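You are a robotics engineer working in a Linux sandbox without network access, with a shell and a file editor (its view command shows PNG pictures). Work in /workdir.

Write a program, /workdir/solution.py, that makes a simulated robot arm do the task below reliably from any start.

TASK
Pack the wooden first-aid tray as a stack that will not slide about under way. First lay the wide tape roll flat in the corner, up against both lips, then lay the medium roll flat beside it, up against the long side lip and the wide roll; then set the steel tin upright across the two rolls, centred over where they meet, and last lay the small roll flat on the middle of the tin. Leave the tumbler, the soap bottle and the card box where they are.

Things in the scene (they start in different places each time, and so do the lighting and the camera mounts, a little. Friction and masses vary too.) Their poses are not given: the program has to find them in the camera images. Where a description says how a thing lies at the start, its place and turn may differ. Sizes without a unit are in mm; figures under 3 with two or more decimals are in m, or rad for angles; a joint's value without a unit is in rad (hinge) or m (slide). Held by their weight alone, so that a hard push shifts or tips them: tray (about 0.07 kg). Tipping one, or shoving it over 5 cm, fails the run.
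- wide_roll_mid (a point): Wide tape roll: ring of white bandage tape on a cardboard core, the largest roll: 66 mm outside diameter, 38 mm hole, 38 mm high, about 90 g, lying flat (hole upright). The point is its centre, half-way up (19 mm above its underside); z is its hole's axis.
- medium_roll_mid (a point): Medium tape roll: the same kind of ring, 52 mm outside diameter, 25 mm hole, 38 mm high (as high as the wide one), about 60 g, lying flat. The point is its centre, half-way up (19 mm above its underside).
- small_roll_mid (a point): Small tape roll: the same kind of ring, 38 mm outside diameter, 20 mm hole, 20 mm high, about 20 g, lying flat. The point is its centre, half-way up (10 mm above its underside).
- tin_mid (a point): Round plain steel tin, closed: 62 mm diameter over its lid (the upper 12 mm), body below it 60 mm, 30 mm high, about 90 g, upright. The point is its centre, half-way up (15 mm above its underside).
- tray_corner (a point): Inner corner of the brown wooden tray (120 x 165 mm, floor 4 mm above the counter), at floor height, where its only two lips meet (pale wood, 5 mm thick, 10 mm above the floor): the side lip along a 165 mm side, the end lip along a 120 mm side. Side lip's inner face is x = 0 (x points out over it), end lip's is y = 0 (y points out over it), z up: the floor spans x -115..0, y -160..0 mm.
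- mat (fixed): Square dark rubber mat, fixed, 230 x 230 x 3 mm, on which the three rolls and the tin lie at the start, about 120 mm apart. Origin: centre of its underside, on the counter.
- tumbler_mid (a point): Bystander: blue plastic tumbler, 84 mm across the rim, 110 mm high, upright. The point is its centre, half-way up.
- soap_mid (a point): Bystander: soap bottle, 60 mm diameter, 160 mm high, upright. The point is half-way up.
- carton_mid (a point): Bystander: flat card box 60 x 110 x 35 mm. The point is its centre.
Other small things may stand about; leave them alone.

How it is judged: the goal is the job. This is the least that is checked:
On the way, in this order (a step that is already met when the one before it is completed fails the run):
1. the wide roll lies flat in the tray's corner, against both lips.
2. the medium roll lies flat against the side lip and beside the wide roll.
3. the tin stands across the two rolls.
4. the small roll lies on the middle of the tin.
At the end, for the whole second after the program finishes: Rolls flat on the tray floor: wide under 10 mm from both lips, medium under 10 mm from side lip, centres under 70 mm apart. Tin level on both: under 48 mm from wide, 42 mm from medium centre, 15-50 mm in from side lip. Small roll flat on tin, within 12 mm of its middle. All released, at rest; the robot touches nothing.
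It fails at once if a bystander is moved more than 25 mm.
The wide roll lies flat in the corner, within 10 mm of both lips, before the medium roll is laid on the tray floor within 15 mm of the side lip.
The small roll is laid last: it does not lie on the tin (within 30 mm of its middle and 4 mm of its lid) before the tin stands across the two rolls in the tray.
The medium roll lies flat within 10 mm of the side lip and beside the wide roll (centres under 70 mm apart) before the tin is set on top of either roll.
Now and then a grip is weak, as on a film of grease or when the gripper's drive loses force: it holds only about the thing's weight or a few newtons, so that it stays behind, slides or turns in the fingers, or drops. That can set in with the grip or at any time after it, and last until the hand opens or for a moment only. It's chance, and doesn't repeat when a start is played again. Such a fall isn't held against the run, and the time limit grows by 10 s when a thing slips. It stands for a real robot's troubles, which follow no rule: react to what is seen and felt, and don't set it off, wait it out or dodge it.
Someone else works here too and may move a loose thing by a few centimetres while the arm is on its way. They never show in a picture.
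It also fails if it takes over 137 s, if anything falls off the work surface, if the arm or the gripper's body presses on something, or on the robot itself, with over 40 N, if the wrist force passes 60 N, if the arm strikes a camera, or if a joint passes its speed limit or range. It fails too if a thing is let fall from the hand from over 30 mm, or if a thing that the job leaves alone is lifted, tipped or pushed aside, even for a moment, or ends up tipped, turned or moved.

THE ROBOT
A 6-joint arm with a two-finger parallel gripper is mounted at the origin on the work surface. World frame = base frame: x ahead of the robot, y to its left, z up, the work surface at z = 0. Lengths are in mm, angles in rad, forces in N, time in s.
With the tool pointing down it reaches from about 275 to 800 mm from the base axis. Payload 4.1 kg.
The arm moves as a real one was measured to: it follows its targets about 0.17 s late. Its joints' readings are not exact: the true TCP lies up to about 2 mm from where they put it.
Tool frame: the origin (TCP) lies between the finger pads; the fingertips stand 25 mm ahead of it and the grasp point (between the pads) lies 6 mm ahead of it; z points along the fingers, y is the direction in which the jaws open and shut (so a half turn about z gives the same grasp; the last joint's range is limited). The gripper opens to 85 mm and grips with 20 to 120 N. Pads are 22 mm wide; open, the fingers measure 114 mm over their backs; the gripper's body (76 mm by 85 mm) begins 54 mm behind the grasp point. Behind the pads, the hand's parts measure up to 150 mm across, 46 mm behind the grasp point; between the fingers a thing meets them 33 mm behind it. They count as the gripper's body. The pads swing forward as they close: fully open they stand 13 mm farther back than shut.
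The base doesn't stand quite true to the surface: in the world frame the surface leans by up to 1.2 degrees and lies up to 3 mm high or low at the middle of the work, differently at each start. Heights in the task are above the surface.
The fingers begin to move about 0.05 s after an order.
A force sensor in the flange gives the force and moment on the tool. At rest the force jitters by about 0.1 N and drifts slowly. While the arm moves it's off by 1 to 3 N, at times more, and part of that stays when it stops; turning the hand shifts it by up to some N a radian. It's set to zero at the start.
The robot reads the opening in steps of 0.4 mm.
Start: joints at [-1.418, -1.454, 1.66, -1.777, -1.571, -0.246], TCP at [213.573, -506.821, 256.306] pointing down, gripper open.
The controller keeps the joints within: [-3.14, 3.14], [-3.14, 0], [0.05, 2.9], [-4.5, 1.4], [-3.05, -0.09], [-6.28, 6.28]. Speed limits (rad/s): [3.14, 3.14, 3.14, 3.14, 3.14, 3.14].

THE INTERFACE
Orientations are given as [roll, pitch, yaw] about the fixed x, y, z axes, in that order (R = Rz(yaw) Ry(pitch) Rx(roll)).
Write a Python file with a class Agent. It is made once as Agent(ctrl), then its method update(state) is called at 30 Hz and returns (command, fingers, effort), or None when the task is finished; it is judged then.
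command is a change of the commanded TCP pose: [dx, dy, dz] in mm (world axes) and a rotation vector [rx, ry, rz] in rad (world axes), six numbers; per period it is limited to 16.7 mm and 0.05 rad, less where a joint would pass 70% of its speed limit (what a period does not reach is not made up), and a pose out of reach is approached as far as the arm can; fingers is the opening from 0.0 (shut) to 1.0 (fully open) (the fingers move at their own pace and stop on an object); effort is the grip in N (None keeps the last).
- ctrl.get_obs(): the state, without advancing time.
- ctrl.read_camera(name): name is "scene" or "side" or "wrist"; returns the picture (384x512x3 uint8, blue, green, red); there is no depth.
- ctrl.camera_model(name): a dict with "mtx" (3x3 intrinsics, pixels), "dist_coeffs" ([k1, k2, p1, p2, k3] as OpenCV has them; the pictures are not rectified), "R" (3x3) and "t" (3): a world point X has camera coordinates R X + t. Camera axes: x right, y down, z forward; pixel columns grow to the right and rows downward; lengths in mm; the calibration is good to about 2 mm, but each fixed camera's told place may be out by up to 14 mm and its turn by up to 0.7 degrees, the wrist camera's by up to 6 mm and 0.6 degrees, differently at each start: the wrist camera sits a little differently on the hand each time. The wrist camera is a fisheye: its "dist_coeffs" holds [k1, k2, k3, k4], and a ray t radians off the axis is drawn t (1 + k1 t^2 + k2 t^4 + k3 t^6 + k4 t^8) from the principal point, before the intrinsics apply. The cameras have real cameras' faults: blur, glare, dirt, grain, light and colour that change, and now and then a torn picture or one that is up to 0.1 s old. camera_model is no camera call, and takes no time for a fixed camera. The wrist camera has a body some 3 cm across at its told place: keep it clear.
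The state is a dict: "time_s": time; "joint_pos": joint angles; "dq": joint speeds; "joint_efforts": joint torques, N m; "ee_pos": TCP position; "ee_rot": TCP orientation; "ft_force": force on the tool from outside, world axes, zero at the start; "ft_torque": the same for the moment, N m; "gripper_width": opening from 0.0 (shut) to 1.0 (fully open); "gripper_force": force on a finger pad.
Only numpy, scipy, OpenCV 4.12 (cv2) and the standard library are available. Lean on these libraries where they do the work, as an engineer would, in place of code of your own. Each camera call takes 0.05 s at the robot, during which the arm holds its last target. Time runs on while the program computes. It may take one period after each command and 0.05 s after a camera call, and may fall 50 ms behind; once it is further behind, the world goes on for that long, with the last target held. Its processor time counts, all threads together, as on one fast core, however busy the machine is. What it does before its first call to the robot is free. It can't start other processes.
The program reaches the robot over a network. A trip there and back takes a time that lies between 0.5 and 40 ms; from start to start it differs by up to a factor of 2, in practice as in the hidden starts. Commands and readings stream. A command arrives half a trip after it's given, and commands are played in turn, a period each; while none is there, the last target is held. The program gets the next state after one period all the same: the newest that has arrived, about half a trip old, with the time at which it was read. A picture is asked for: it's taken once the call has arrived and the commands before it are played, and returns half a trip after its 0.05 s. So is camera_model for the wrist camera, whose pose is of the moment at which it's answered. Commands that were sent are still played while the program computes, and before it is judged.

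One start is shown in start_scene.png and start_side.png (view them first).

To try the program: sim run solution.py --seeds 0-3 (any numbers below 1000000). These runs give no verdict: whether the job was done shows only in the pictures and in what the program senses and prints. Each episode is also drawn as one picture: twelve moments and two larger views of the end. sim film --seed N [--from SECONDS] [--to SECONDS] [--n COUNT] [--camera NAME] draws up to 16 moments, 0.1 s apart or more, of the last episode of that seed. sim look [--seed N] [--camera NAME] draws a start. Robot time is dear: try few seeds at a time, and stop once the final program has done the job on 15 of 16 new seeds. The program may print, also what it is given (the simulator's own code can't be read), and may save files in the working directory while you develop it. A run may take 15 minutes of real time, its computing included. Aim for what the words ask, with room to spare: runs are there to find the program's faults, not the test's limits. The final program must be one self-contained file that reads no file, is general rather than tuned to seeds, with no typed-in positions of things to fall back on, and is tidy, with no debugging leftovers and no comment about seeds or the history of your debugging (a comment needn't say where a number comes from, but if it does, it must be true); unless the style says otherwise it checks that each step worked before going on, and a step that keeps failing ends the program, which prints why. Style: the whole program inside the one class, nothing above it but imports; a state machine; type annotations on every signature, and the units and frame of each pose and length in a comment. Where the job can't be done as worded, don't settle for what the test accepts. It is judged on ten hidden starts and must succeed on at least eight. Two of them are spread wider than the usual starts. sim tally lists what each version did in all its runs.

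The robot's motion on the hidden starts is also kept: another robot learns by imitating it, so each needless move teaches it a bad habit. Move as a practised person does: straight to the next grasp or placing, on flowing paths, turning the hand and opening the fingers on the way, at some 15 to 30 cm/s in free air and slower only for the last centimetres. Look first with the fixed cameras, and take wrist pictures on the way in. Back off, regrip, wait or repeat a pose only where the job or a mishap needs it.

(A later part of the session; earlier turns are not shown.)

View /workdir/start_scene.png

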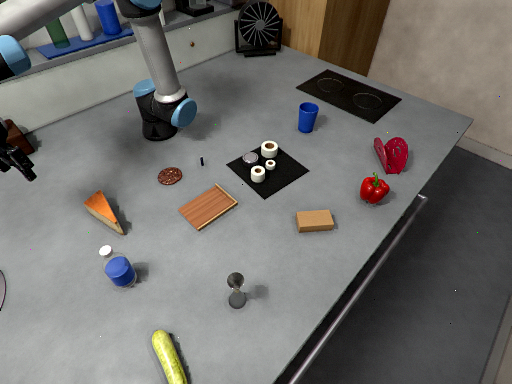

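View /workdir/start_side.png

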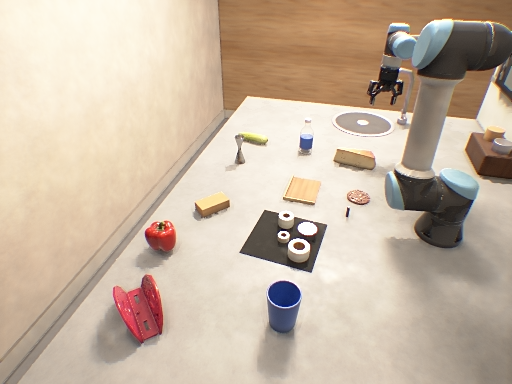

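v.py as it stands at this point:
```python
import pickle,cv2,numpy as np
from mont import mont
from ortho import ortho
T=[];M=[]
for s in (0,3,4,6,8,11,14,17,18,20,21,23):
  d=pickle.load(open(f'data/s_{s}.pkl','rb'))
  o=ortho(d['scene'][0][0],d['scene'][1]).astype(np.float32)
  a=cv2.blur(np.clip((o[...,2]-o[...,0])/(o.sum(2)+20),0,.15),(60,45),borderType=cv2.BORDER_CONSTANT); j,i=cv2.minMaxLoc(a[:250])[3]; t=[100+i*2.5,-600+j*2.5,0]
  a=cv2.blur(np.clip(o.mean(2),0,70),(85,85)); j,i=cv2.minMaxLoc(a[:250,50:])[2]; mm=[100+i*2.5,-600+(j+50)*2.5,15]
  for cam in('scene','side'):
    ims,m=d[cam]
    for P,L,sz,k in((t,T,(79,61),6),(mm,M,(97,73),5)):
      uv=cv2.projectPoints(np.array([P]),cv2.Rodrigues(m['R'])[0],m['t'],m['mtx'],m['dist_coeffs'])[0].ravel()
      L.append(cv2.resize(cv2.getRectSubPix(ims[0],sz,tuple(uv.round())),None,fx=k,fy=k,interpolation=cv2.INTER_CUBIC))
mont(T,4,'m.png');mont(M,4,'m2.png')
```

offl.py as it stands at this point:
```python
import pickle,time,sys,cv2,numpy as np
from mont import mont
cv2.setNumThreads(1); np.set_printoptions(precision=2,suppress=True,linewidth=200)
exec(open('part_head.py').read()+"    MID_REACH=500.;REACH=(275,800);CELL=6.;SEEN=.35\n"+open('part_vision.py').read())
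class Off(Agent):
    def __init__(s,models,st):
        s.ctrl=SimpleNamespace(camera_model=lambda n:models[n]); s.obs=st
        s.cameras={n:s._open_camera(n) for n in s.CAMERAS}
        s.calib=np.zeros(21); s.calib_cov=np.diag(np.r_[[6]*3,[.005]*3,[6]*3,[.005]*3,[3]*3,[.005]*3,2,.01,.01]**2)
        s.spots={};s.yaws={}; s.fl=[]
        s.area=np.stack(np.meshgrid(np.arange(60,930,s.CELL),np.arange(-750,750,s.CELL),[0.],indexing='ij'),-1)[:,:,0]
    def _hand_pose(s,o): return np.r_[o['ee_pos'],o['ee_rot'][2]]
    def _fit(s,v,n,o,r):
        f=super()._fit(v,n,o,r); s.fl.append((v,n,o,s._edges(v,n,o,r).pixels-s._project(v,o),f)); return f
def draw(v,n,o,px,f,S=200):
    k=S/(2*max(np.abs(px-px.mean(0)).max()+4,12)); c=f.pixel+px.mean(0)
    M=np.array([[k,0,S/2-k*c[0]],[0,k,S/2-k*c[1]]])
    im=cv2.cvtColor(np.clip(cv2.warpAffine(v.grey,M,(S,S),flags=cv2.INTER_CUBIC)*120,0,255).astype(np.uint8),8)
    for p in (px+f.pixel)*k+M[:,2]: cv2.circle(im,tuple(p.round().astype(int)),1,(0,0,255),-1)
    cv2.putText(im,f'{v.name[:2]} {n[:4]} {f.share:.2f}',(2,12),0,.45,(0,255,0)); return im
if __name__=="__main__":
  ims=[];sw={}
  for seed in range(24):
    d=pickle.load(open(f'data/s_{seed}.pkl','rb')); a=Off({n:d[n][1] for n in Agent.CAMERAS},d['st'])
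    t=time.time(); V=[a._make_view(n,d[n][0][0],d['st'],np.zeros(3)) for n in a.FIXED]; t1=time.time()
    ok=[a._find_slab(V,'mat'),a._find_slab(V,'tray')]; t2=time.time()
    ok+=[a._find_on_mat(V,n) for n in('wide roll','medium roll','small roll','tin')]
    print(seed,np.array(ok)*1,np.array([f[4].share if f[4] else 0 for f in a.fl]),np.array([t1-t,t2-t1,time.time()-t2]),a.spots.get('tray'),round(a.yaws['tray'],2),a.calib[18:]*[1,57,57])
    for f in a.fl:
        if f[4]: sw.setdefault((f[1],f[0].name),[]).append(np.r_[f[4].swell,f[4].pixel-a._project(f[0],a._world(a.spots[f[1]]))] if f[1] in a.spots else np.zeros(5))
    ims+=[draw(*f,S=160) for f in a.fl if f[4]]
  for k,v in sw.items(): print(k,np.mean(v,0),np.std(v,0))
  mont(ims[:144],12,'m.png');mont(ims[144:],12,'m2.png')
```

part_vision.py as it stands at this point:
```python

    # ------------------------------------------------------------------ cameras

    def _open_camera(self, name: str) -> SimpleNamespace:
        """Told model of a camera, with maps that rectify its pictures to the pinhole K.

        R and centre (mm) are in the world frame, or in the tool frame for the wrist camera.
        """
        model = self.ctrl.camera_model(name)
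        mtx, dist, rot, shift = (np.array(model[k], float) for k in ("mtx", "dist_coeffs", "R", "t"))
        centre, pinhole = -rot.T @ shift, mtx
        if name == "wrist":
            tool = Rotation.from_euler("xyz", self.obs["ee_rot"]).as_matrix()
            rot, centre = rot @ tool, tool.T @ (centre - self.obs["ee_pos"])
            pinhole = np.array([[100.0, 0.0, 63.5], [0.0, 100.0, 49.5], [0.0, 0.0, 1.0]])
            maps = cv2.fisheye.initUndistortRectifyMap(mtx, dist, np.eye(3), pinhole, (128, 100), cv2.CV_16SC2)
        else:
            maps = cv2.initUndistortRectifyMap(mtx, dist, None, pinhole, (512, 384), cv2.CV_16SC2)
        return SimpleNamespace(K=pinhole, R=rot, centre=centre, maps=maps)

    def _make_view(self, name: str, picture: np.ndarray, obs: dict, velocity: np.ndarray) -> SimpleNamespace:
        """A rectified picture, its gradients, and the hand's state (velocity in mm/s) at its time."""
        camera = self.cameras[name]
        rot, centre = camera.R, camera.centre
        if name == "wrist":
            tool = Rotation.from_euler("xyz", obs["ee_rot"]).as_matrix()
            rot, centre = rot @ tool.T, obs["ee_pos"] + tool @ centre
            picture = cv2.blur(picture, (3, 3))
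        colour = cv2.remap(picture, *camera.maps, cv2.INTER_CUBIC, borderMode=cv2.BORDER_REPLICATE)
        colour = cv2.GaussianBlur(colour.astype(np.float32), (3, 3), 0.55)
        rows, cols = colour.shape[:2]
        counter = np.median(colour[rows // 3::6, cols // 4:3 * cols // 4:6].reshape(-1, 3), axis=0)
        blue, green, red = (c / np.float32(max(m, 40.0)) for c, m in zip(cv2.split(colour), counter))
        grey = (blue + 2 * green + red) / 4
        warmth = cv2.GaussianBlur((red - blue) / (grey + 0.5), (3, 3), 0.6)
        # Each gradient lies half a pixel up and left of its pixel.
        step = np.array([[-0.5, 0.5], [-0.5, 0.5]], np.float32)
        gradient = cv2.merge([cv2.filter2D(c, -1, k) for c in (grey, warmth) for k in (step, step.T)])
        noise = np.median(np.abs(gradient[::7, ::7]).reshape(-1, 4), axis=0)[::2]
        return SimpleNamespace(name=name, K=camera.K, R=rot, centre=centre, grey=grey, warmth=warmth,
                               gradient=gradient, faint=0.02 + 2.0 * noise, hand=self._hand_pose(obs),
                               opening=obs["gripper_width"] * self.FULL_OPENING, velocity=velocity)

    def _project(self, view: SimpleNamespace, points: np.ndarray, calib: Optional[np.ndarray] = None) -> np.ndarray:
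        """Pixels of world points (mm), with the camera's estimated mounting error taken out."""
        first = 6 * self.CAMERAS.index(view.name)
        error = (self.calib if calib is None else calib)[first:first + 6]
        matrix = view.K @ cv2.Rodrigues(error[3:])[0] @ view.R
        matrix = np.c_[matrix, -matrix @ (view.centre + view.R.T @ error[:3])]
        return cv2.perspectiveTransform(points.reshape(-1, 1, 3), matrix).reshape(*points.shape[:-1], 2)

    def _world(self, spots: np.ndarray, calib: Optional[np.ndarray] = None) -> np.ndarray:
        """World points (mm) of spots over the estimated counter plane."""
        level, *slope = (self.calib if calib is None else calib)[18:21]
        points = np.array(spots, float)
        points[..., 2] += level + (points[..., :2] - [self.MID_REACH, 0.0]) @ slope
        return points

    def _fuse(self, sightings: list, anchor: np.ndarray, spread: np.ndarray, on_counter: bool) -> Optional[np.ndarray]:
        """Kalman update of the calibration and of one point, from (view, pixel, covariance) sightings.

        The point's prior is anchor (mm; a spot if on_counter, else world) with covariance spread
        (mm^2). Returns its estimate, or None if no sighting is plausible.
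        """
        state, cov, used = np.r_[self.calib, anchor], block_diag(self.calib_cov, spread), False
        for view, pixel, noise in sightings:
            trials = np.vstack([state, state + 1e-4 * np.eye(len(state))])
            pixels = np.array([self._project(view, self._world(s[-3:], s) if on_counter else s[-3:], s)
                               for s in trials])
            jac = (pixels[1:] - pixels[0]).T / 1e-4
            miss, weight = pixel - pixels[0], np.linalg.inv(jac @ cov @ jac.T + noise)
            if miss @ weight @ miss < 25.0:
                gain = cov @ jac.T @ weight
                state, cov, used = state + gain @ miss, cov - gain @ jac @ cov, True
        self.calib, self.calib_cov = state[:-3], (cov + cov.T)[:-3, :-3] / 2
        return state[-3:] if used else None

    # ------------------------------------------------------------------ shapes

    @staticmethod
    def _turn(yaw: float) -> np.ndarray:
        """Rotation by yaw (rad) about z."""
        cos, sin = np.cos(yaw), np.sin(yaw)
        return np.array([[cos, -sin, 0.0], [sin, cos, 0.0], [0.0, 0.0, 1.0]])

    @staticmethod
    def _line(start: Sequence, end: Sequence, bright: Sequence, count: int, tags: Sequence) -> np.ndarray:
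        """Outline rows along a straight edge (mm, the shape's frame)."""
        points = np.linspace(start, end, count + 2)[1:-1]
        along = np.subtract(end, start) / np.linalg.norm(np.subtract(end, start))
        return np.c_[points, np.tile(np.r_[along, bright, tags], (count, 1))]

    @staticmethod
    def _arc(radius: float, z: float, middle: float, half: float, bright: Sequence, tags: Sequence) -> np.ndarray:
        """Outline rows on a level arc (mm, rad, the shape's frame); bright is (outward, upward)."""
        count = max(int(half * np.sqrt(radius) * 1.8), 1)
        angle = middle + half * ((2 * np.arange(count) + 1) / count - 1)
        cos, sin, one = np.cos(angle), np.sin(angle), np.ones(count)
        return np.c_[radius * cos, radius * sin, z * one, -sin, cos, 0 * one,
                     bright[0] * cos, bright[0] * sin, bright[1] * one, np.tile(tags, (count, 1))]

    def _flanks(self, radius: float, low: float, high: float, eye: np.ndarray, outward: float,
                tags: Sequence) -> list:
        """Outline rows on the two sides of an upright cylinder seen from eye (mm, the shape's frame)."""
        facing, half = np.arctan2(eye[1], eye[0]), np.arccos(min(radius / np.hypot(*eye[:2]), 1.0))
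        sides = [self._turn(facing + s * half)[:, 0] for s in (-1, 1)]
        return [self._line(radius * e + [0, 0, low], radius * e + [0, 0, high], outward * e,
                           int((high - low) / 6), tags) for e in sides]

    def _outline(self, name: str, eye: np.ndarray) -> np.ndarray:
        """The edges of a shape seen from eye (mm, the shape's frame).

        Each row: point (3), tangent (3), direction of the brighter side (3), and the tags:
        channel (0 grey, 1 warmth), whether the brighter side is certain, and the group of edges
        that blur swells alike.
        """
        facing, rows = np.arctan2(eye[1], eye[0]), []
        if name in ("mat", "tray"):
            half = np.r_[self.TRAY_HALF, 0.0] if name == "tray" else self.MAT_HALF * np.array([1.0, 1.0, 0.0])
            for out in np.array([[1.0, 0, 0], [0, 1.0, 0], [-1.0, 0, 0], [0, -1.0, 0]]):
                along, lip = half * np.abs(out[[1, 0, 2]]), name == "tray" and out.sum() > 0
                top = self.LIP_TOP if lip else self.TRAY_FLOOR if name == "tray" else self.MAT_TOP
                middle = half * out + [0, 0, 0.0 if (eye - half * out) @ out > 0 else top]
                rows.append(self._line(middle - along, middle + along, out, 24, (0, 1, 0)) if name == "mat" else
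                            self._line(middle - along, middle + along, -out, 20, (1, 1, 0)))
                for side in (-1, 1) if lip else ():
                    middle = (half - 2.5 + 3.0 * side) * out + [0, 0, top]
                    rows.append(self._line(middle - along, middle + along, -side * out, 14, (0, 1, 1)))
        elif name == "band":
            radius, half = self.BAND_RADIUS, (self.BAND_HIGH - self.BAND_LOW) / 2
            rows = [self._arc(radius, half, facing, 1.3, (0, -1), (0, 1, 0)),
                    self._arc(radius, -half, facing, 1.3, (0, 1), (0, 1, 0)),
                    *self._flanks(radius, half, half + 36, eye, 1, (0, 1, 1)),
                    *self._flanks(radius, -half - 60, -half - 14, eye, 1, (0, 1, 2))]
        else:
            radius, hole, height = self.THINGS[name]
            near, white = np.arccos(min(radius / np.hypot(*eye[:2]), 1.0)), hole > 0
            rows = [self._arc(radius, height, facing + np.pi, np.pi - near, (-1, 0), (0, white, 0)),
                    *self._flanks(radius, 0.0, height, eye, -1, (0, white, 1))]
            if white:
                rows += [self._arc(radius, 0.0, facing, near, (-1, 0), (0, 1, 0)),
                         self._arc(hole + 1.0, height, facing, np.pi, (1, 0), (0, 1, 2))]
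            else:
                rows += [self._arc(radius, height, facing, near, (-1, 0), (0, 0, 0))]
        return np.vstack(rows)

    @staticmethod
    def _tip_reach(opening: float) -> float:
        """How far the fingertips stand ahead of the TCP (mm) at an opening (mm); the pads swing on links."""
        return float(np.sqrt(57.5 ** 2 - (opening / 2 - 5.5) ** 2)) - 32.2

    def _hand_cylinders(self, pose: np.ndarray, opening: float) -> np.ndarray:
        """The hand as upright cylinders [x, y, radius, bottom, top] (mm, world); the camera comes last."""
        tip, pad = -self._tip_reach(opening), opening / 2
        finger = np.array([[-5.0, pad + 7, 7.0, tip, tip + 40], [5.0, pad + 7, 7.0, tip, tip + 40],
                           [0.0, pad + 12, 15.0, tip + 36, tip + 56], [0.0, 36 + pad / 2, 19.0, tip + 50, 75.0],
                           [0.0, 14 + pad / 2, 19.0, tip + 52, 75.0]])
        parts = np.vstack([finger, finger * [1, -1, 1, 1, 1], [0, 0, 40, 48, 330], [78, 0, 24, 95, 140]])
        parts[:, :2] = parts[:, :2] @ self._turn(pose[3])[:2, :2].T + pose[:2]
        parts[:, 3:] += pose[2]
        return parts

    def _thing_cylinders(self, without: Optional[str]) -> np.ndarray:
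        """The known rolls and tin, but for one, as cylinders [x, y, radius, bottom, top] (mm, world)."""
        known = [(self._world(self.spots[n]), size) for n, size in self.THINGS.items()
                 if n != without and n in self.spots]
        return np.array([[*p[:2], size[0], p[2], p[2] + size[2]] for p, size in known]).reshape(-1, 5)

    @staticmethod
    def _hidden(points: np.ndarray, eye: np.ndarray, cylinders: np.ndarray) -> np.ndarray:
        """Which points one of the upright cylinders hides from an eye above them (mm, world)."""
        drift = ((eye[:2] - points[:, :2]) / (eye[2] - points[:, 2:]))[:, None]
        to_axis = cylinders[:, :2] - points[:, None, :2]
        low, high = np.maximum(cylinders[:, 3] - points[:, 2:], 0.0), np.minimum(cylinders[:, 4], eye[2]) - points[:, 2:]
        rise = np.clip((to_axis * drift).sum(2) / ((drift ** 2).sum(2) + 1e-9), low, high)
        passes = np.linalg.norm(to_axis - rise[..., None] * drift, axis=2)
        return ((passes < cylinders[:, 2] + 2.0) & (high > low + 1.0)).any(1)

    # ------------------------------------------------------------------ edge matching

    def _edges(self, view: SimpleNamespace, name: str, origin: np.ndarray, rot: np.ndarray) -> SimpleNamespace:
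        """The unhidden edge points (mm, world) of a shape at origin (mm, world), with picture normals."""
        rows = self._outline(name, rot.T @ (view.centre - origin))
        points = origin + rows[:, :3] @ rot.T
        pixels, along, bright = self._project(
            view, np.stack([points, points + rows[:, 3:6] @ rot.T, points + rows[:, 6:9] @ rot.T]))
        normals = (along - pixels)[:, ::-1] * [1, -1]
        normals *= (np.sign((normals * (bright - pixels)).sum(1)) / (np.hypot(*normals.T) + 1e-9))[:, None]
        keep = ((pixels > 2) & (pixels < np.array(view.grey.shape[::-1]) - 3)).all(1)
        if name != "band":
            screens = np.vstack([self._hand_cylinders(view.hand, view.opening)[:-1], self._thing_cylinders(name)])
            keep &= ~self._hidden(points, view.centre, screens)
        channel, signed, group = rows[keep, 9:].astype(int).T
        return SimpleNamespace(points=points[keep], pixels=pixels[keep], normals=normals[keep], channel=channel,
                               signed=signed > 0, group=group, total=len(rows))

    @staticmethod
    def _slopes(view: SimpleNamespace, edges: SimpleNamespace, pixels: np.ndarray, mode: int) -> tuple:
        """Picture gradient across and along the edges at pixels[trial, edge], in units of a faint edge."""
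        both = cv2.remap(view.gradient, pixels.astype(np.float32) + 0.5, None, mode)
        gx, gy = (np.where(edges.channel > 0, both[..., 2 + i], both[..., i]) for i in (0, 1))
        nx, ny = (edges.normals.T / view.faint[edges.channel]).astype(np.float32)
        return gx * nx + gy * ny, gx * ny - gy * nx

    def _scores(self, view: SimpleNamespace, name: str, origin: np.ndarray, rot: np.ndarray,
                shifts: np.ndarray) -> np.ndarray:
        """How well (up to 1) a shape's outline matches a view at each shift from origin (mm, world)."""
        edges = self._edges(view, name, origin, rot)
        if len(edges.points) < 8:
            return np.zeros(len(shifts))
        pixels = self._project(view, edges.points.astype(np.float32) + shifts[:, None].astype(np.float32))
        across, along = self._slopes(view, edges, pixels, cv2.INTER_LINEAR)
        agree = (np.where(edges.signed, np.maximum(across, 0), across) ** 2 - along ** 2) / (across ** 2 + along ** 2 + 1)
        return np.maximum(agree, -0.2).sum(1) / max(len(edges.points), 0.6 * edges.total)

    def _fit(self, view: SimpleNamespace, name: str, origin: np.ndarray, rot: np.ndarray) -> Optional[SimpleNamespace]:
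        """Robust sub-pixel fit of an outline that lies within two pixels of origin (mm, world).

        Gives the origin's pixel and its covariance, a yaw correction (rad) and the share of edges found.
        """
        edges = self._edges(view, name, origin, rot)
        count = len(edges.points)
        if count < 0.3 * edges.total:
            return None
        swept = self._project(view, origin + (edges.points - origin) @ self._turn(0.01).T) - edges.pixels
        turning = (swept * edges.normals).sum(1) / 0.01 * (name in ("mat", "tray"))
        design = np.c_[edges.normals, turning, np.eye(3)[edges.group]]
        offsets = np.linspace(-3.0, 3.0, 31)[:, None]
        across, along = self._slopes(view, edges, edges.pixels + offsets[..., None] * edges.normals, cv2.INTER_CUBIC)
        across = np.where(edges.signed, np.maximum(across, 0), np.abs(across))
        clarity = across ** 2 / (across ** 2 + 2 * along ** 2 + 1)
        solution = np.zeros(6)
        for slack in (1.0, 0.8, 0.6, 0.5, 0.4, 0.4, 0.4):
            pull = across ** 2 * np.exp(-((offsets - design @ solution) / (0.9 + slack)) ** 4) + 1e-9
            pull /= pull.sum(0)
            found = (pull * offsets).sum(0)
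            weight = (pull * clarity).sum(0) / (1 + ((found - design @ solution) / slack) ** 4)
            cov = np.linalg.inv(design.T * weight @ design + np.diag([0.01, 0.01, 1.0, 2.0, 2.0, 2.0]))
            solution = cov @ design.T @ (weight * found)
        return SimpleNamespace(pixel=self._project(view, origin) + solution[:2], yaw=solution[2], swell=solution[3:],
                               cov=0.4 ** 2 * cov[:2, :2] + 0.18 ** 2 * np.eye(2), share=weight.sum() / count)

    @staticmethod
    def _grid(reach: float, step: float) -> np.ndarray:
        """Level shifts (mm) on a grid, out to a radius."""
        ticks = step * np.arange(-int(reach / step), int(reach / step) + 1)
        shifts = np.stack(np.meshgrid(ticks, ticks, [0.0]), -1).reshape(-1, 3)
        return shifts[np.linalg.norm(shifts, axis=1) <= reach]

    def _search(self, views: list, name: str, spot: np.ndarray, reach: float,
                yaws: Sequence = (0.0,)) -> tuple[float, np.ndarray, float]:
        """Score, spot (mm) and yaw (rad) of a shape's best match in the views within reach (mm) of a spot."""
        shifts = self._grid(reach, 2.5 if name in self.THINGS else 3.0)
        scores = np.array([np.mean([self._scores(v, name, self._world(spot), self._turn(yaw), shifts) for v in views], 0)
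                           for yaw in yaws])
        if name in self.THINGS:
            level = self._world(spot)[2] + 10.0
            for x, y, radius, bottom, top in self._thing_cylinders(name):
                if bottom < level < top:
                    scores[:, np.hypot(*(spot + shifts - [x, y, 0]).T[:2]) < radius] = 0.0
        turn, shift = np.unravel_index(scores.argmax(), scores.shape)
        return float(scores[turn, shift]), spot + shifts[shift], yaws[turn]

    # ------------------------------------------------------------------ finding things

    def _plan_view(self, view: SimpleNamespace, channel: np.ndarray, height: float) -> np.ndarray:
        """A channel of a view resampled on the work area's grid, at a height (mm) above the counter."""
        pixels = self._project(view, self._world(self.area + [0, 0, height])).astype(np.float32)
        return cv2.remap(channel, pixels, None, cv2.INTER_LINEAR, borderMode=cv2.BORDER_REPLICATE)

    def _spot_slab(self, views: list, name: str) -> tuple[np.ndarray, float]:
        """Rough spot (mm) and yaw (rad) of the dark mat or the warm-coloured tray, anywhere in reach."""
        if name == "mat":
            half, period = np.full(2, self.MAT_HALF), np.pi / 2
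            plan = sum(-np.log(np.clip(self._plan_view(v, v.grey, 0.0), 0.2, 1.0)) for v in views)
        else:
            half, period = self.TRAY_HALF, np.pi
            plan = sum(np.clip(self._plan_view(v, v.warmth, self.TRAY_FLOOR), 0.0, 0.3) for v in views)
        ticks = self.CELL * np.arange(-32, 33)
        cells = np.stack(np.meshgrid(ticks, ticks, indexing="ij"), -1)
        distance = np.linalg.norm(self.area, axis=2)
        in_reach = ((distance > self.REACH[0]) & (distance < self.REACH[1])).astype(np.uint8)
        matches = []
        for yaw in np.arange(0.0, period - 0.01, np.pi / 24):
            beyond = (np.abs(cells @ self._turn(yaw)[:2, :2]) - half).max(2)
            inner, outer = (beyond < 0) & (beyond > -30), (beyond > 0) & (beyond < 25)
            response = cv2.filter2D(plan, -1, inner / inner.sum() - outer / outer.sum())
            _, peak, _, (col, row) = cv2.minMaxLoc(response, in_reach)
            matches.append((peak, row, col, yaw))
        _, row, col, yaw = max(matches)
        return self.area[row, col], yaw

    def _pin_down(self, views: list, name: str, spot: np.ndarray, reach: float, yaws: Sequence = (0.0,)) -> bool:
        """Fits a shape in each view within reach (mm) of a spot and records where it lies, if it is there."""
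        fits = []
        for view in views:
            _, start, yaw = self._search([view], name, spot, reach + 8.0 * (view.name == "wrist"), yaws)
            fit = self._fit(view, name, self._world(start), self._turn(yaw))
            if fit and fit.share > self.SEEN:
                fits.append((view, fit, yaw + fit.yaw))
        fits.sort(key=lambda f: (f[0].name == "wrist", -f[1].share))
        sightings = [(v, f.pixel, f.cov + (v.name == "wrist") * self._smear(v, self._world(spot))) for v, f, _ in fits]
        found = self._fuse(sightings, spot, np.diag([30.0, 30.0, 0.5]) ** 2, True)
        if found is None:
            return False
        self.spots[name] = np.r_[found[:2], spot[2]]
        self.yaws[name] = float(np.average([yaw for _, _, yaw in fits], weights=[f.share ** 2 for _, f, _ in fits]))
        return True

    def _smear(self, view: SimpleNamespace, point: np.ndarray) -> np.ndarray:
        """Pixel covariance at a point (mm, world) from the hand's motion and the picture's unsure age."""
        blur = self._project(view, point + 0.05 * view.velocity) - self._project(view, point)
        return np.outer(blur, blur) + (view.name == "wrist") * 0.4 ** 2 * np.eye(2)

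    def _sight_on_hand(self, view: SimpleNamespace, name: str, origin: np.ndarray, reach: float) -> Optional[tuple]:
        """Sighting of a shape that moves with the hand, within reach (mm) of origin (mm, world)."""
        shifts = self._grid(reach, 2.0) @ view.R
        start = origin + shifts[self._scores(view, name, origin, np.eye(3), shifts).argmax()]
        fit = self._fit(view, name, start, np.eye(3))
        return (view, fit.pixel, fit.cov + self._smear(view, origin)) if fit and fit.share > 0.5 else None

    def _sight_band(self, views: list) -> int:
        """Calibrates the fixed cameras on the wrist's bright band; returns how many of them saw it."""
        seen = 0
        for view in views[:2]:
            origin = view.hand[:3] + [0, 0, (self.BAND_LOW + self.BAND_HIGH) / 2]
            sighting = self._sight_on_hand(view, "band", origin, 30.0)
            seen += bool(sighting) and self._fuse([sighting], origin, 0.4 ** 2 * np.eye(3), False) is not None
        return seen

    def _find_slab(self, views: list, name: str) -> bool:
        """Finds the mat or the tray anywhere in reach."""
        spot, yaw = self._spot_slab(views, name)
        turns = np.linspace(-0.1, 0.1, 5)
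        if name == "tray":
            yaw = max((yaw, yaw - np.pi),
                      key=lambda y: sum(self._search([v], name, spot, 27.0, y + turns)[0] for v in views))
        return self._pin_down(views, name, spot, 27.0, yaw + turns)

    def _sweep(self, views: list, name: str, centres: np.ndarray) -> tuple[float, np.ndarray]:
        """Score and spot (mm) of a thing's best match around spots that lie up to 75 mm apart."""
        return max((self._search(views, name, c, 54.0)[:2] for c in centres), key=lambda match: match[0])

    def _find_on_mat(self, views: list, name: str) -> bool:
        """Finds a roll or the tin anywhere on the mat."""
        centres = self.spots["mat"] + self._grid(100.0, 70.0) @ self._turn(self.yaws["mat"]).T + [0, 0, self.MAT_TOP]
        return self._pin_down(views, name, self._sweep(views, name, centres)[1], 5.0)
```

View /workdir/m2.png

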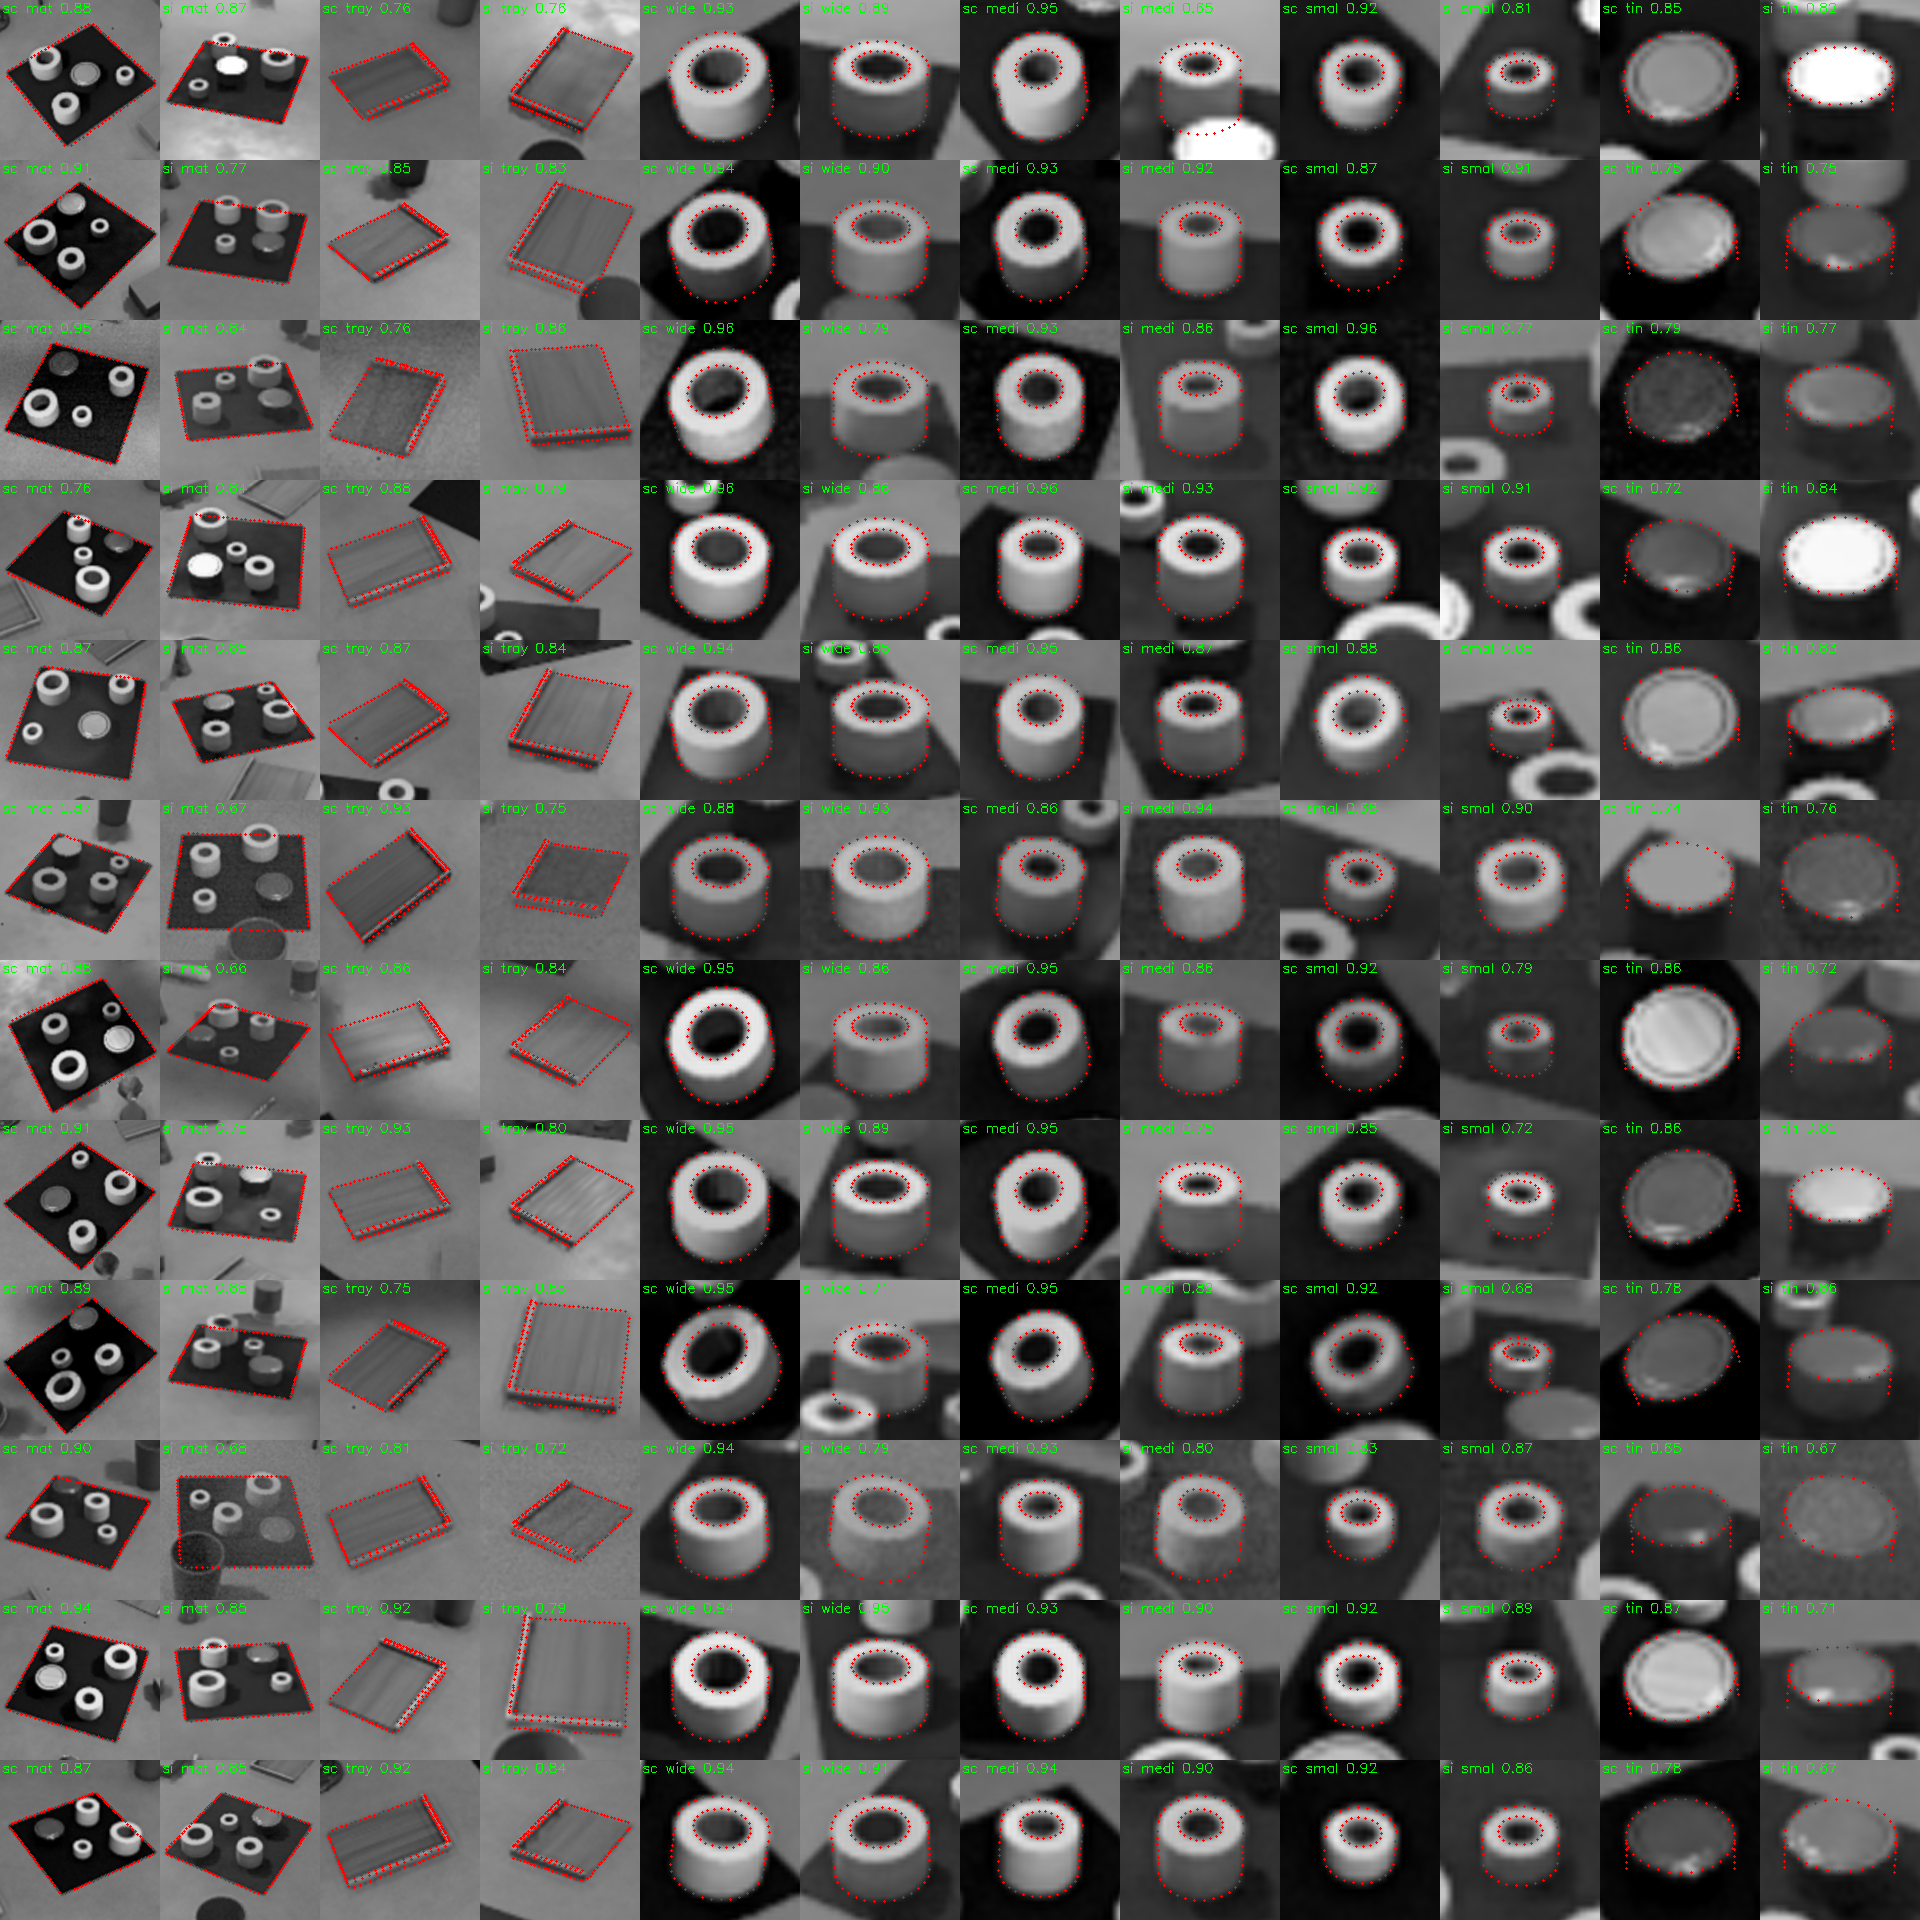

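```bash
cd /workdir; sed -i 's/self._arc(hole + 1.0,/self._arc(hole,/' part_vision.py; cat > v.py <<'E'
from offl import *
def bill(a,v,fr=0):
    # billboard through the tool axis (fr=0) or wrapped on the cylinder's front (fr=1)
    e=v.centre-v.hand[:3]; e[2]=0; e/=np.linalg.norm(e); s=np.array([-e[1],e[0],0])
    Z,U=np.meshgrid(np.arange(300,-40,-.5),np.arange(-90,90,.5),indexing='ij')
    P=v.hand[:3]+Z[...,None]*[0,0,1]+U[...,None]*s+fr*np.sqrt(np.maximum(38**2-U**2,0))[...,None]*e
    return cv2.remap(v.grey,a._project(v,P).astype(np.float32),None,cv2.INTER_CUBIC)
out=[];zs=[]
for seed in range(24):
    d=pickle.load(open(f'data/s_{seed}.pkl','rb')); a=Off({n:d[n][1] for n in Agent.CAMERAS},d['st'])
    V=[a._make_view(n,d[n][0][0],d['st'],np.zeros(3)) for n in a.FIXED]
    a._find_slab(V,'mat'),a._find_slab(V,'tray')
    b=bill(a,V[1],1); g=np.diff(cv2.blur(b,(1,5))[:,160:200].mean(1)); z=300-.25-.5*np.arange(len(g)); m=(z>90)&(z<200)
    zs.append((z[m][g[m].argmax()],z[m][g[m].argmin()]))
print(np.array(zs).T,np.mean(zs,0),np.std(zs,0))
log,_=pickle.load(open('data/g_2.pkl','rb')); d=log[0];a=Off({n:d[n][1] for n in Agent.CAMERAS},d['st'])
V=[a._make_view(n,d[n][0],d['st'],np.zeros(3)) for n in a.FIXED];a._find_slab(V,'mat'),a._find_slab(V,'tray')
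d=log[4]
for n in a.FIXED:
  for fr in (0,1):
    im=cv2.cvtColor(np.clip(bill(a,a._make_view(n,d[n][0],d['st'],np.zeros(3)),fr)*130,0,255).astype(np.uint8),8)
    for z in range(-20,300,20): cv2.line(im,(0,(300-z)*2),(30,(300-z)*2),(0,0,255)); cv2.putText(im,str(z),(30,(300-z)*2+4),0,.4,(0,255,0)); im[(300-z)*2,::20]=(0,255,255)
    out.append(im)
mont(out,4,'m.png')
E
python3 v.py
```

View /workdir/m.png

```text
[[194.25 135.75 192.25 199.75 190.75 199.75 194.75 199.25 199.75 189.25 193.25 142.75 199.25 199.75 189.25 199.25 187.25 199.75 189.25 195.75 199.25 190.25 195.25 193.75]
 [153.75 158.75 153.75 156.25 148.75 159.25 150.25 155.75 152.25 149.25 153.25 137.25 160.25 161.25 147.25 158.75 146.25 160.25 150.75 152.25 155.75 153.25 150.75 199.75]] [190.4  155.21] [15.98 10.71]
```

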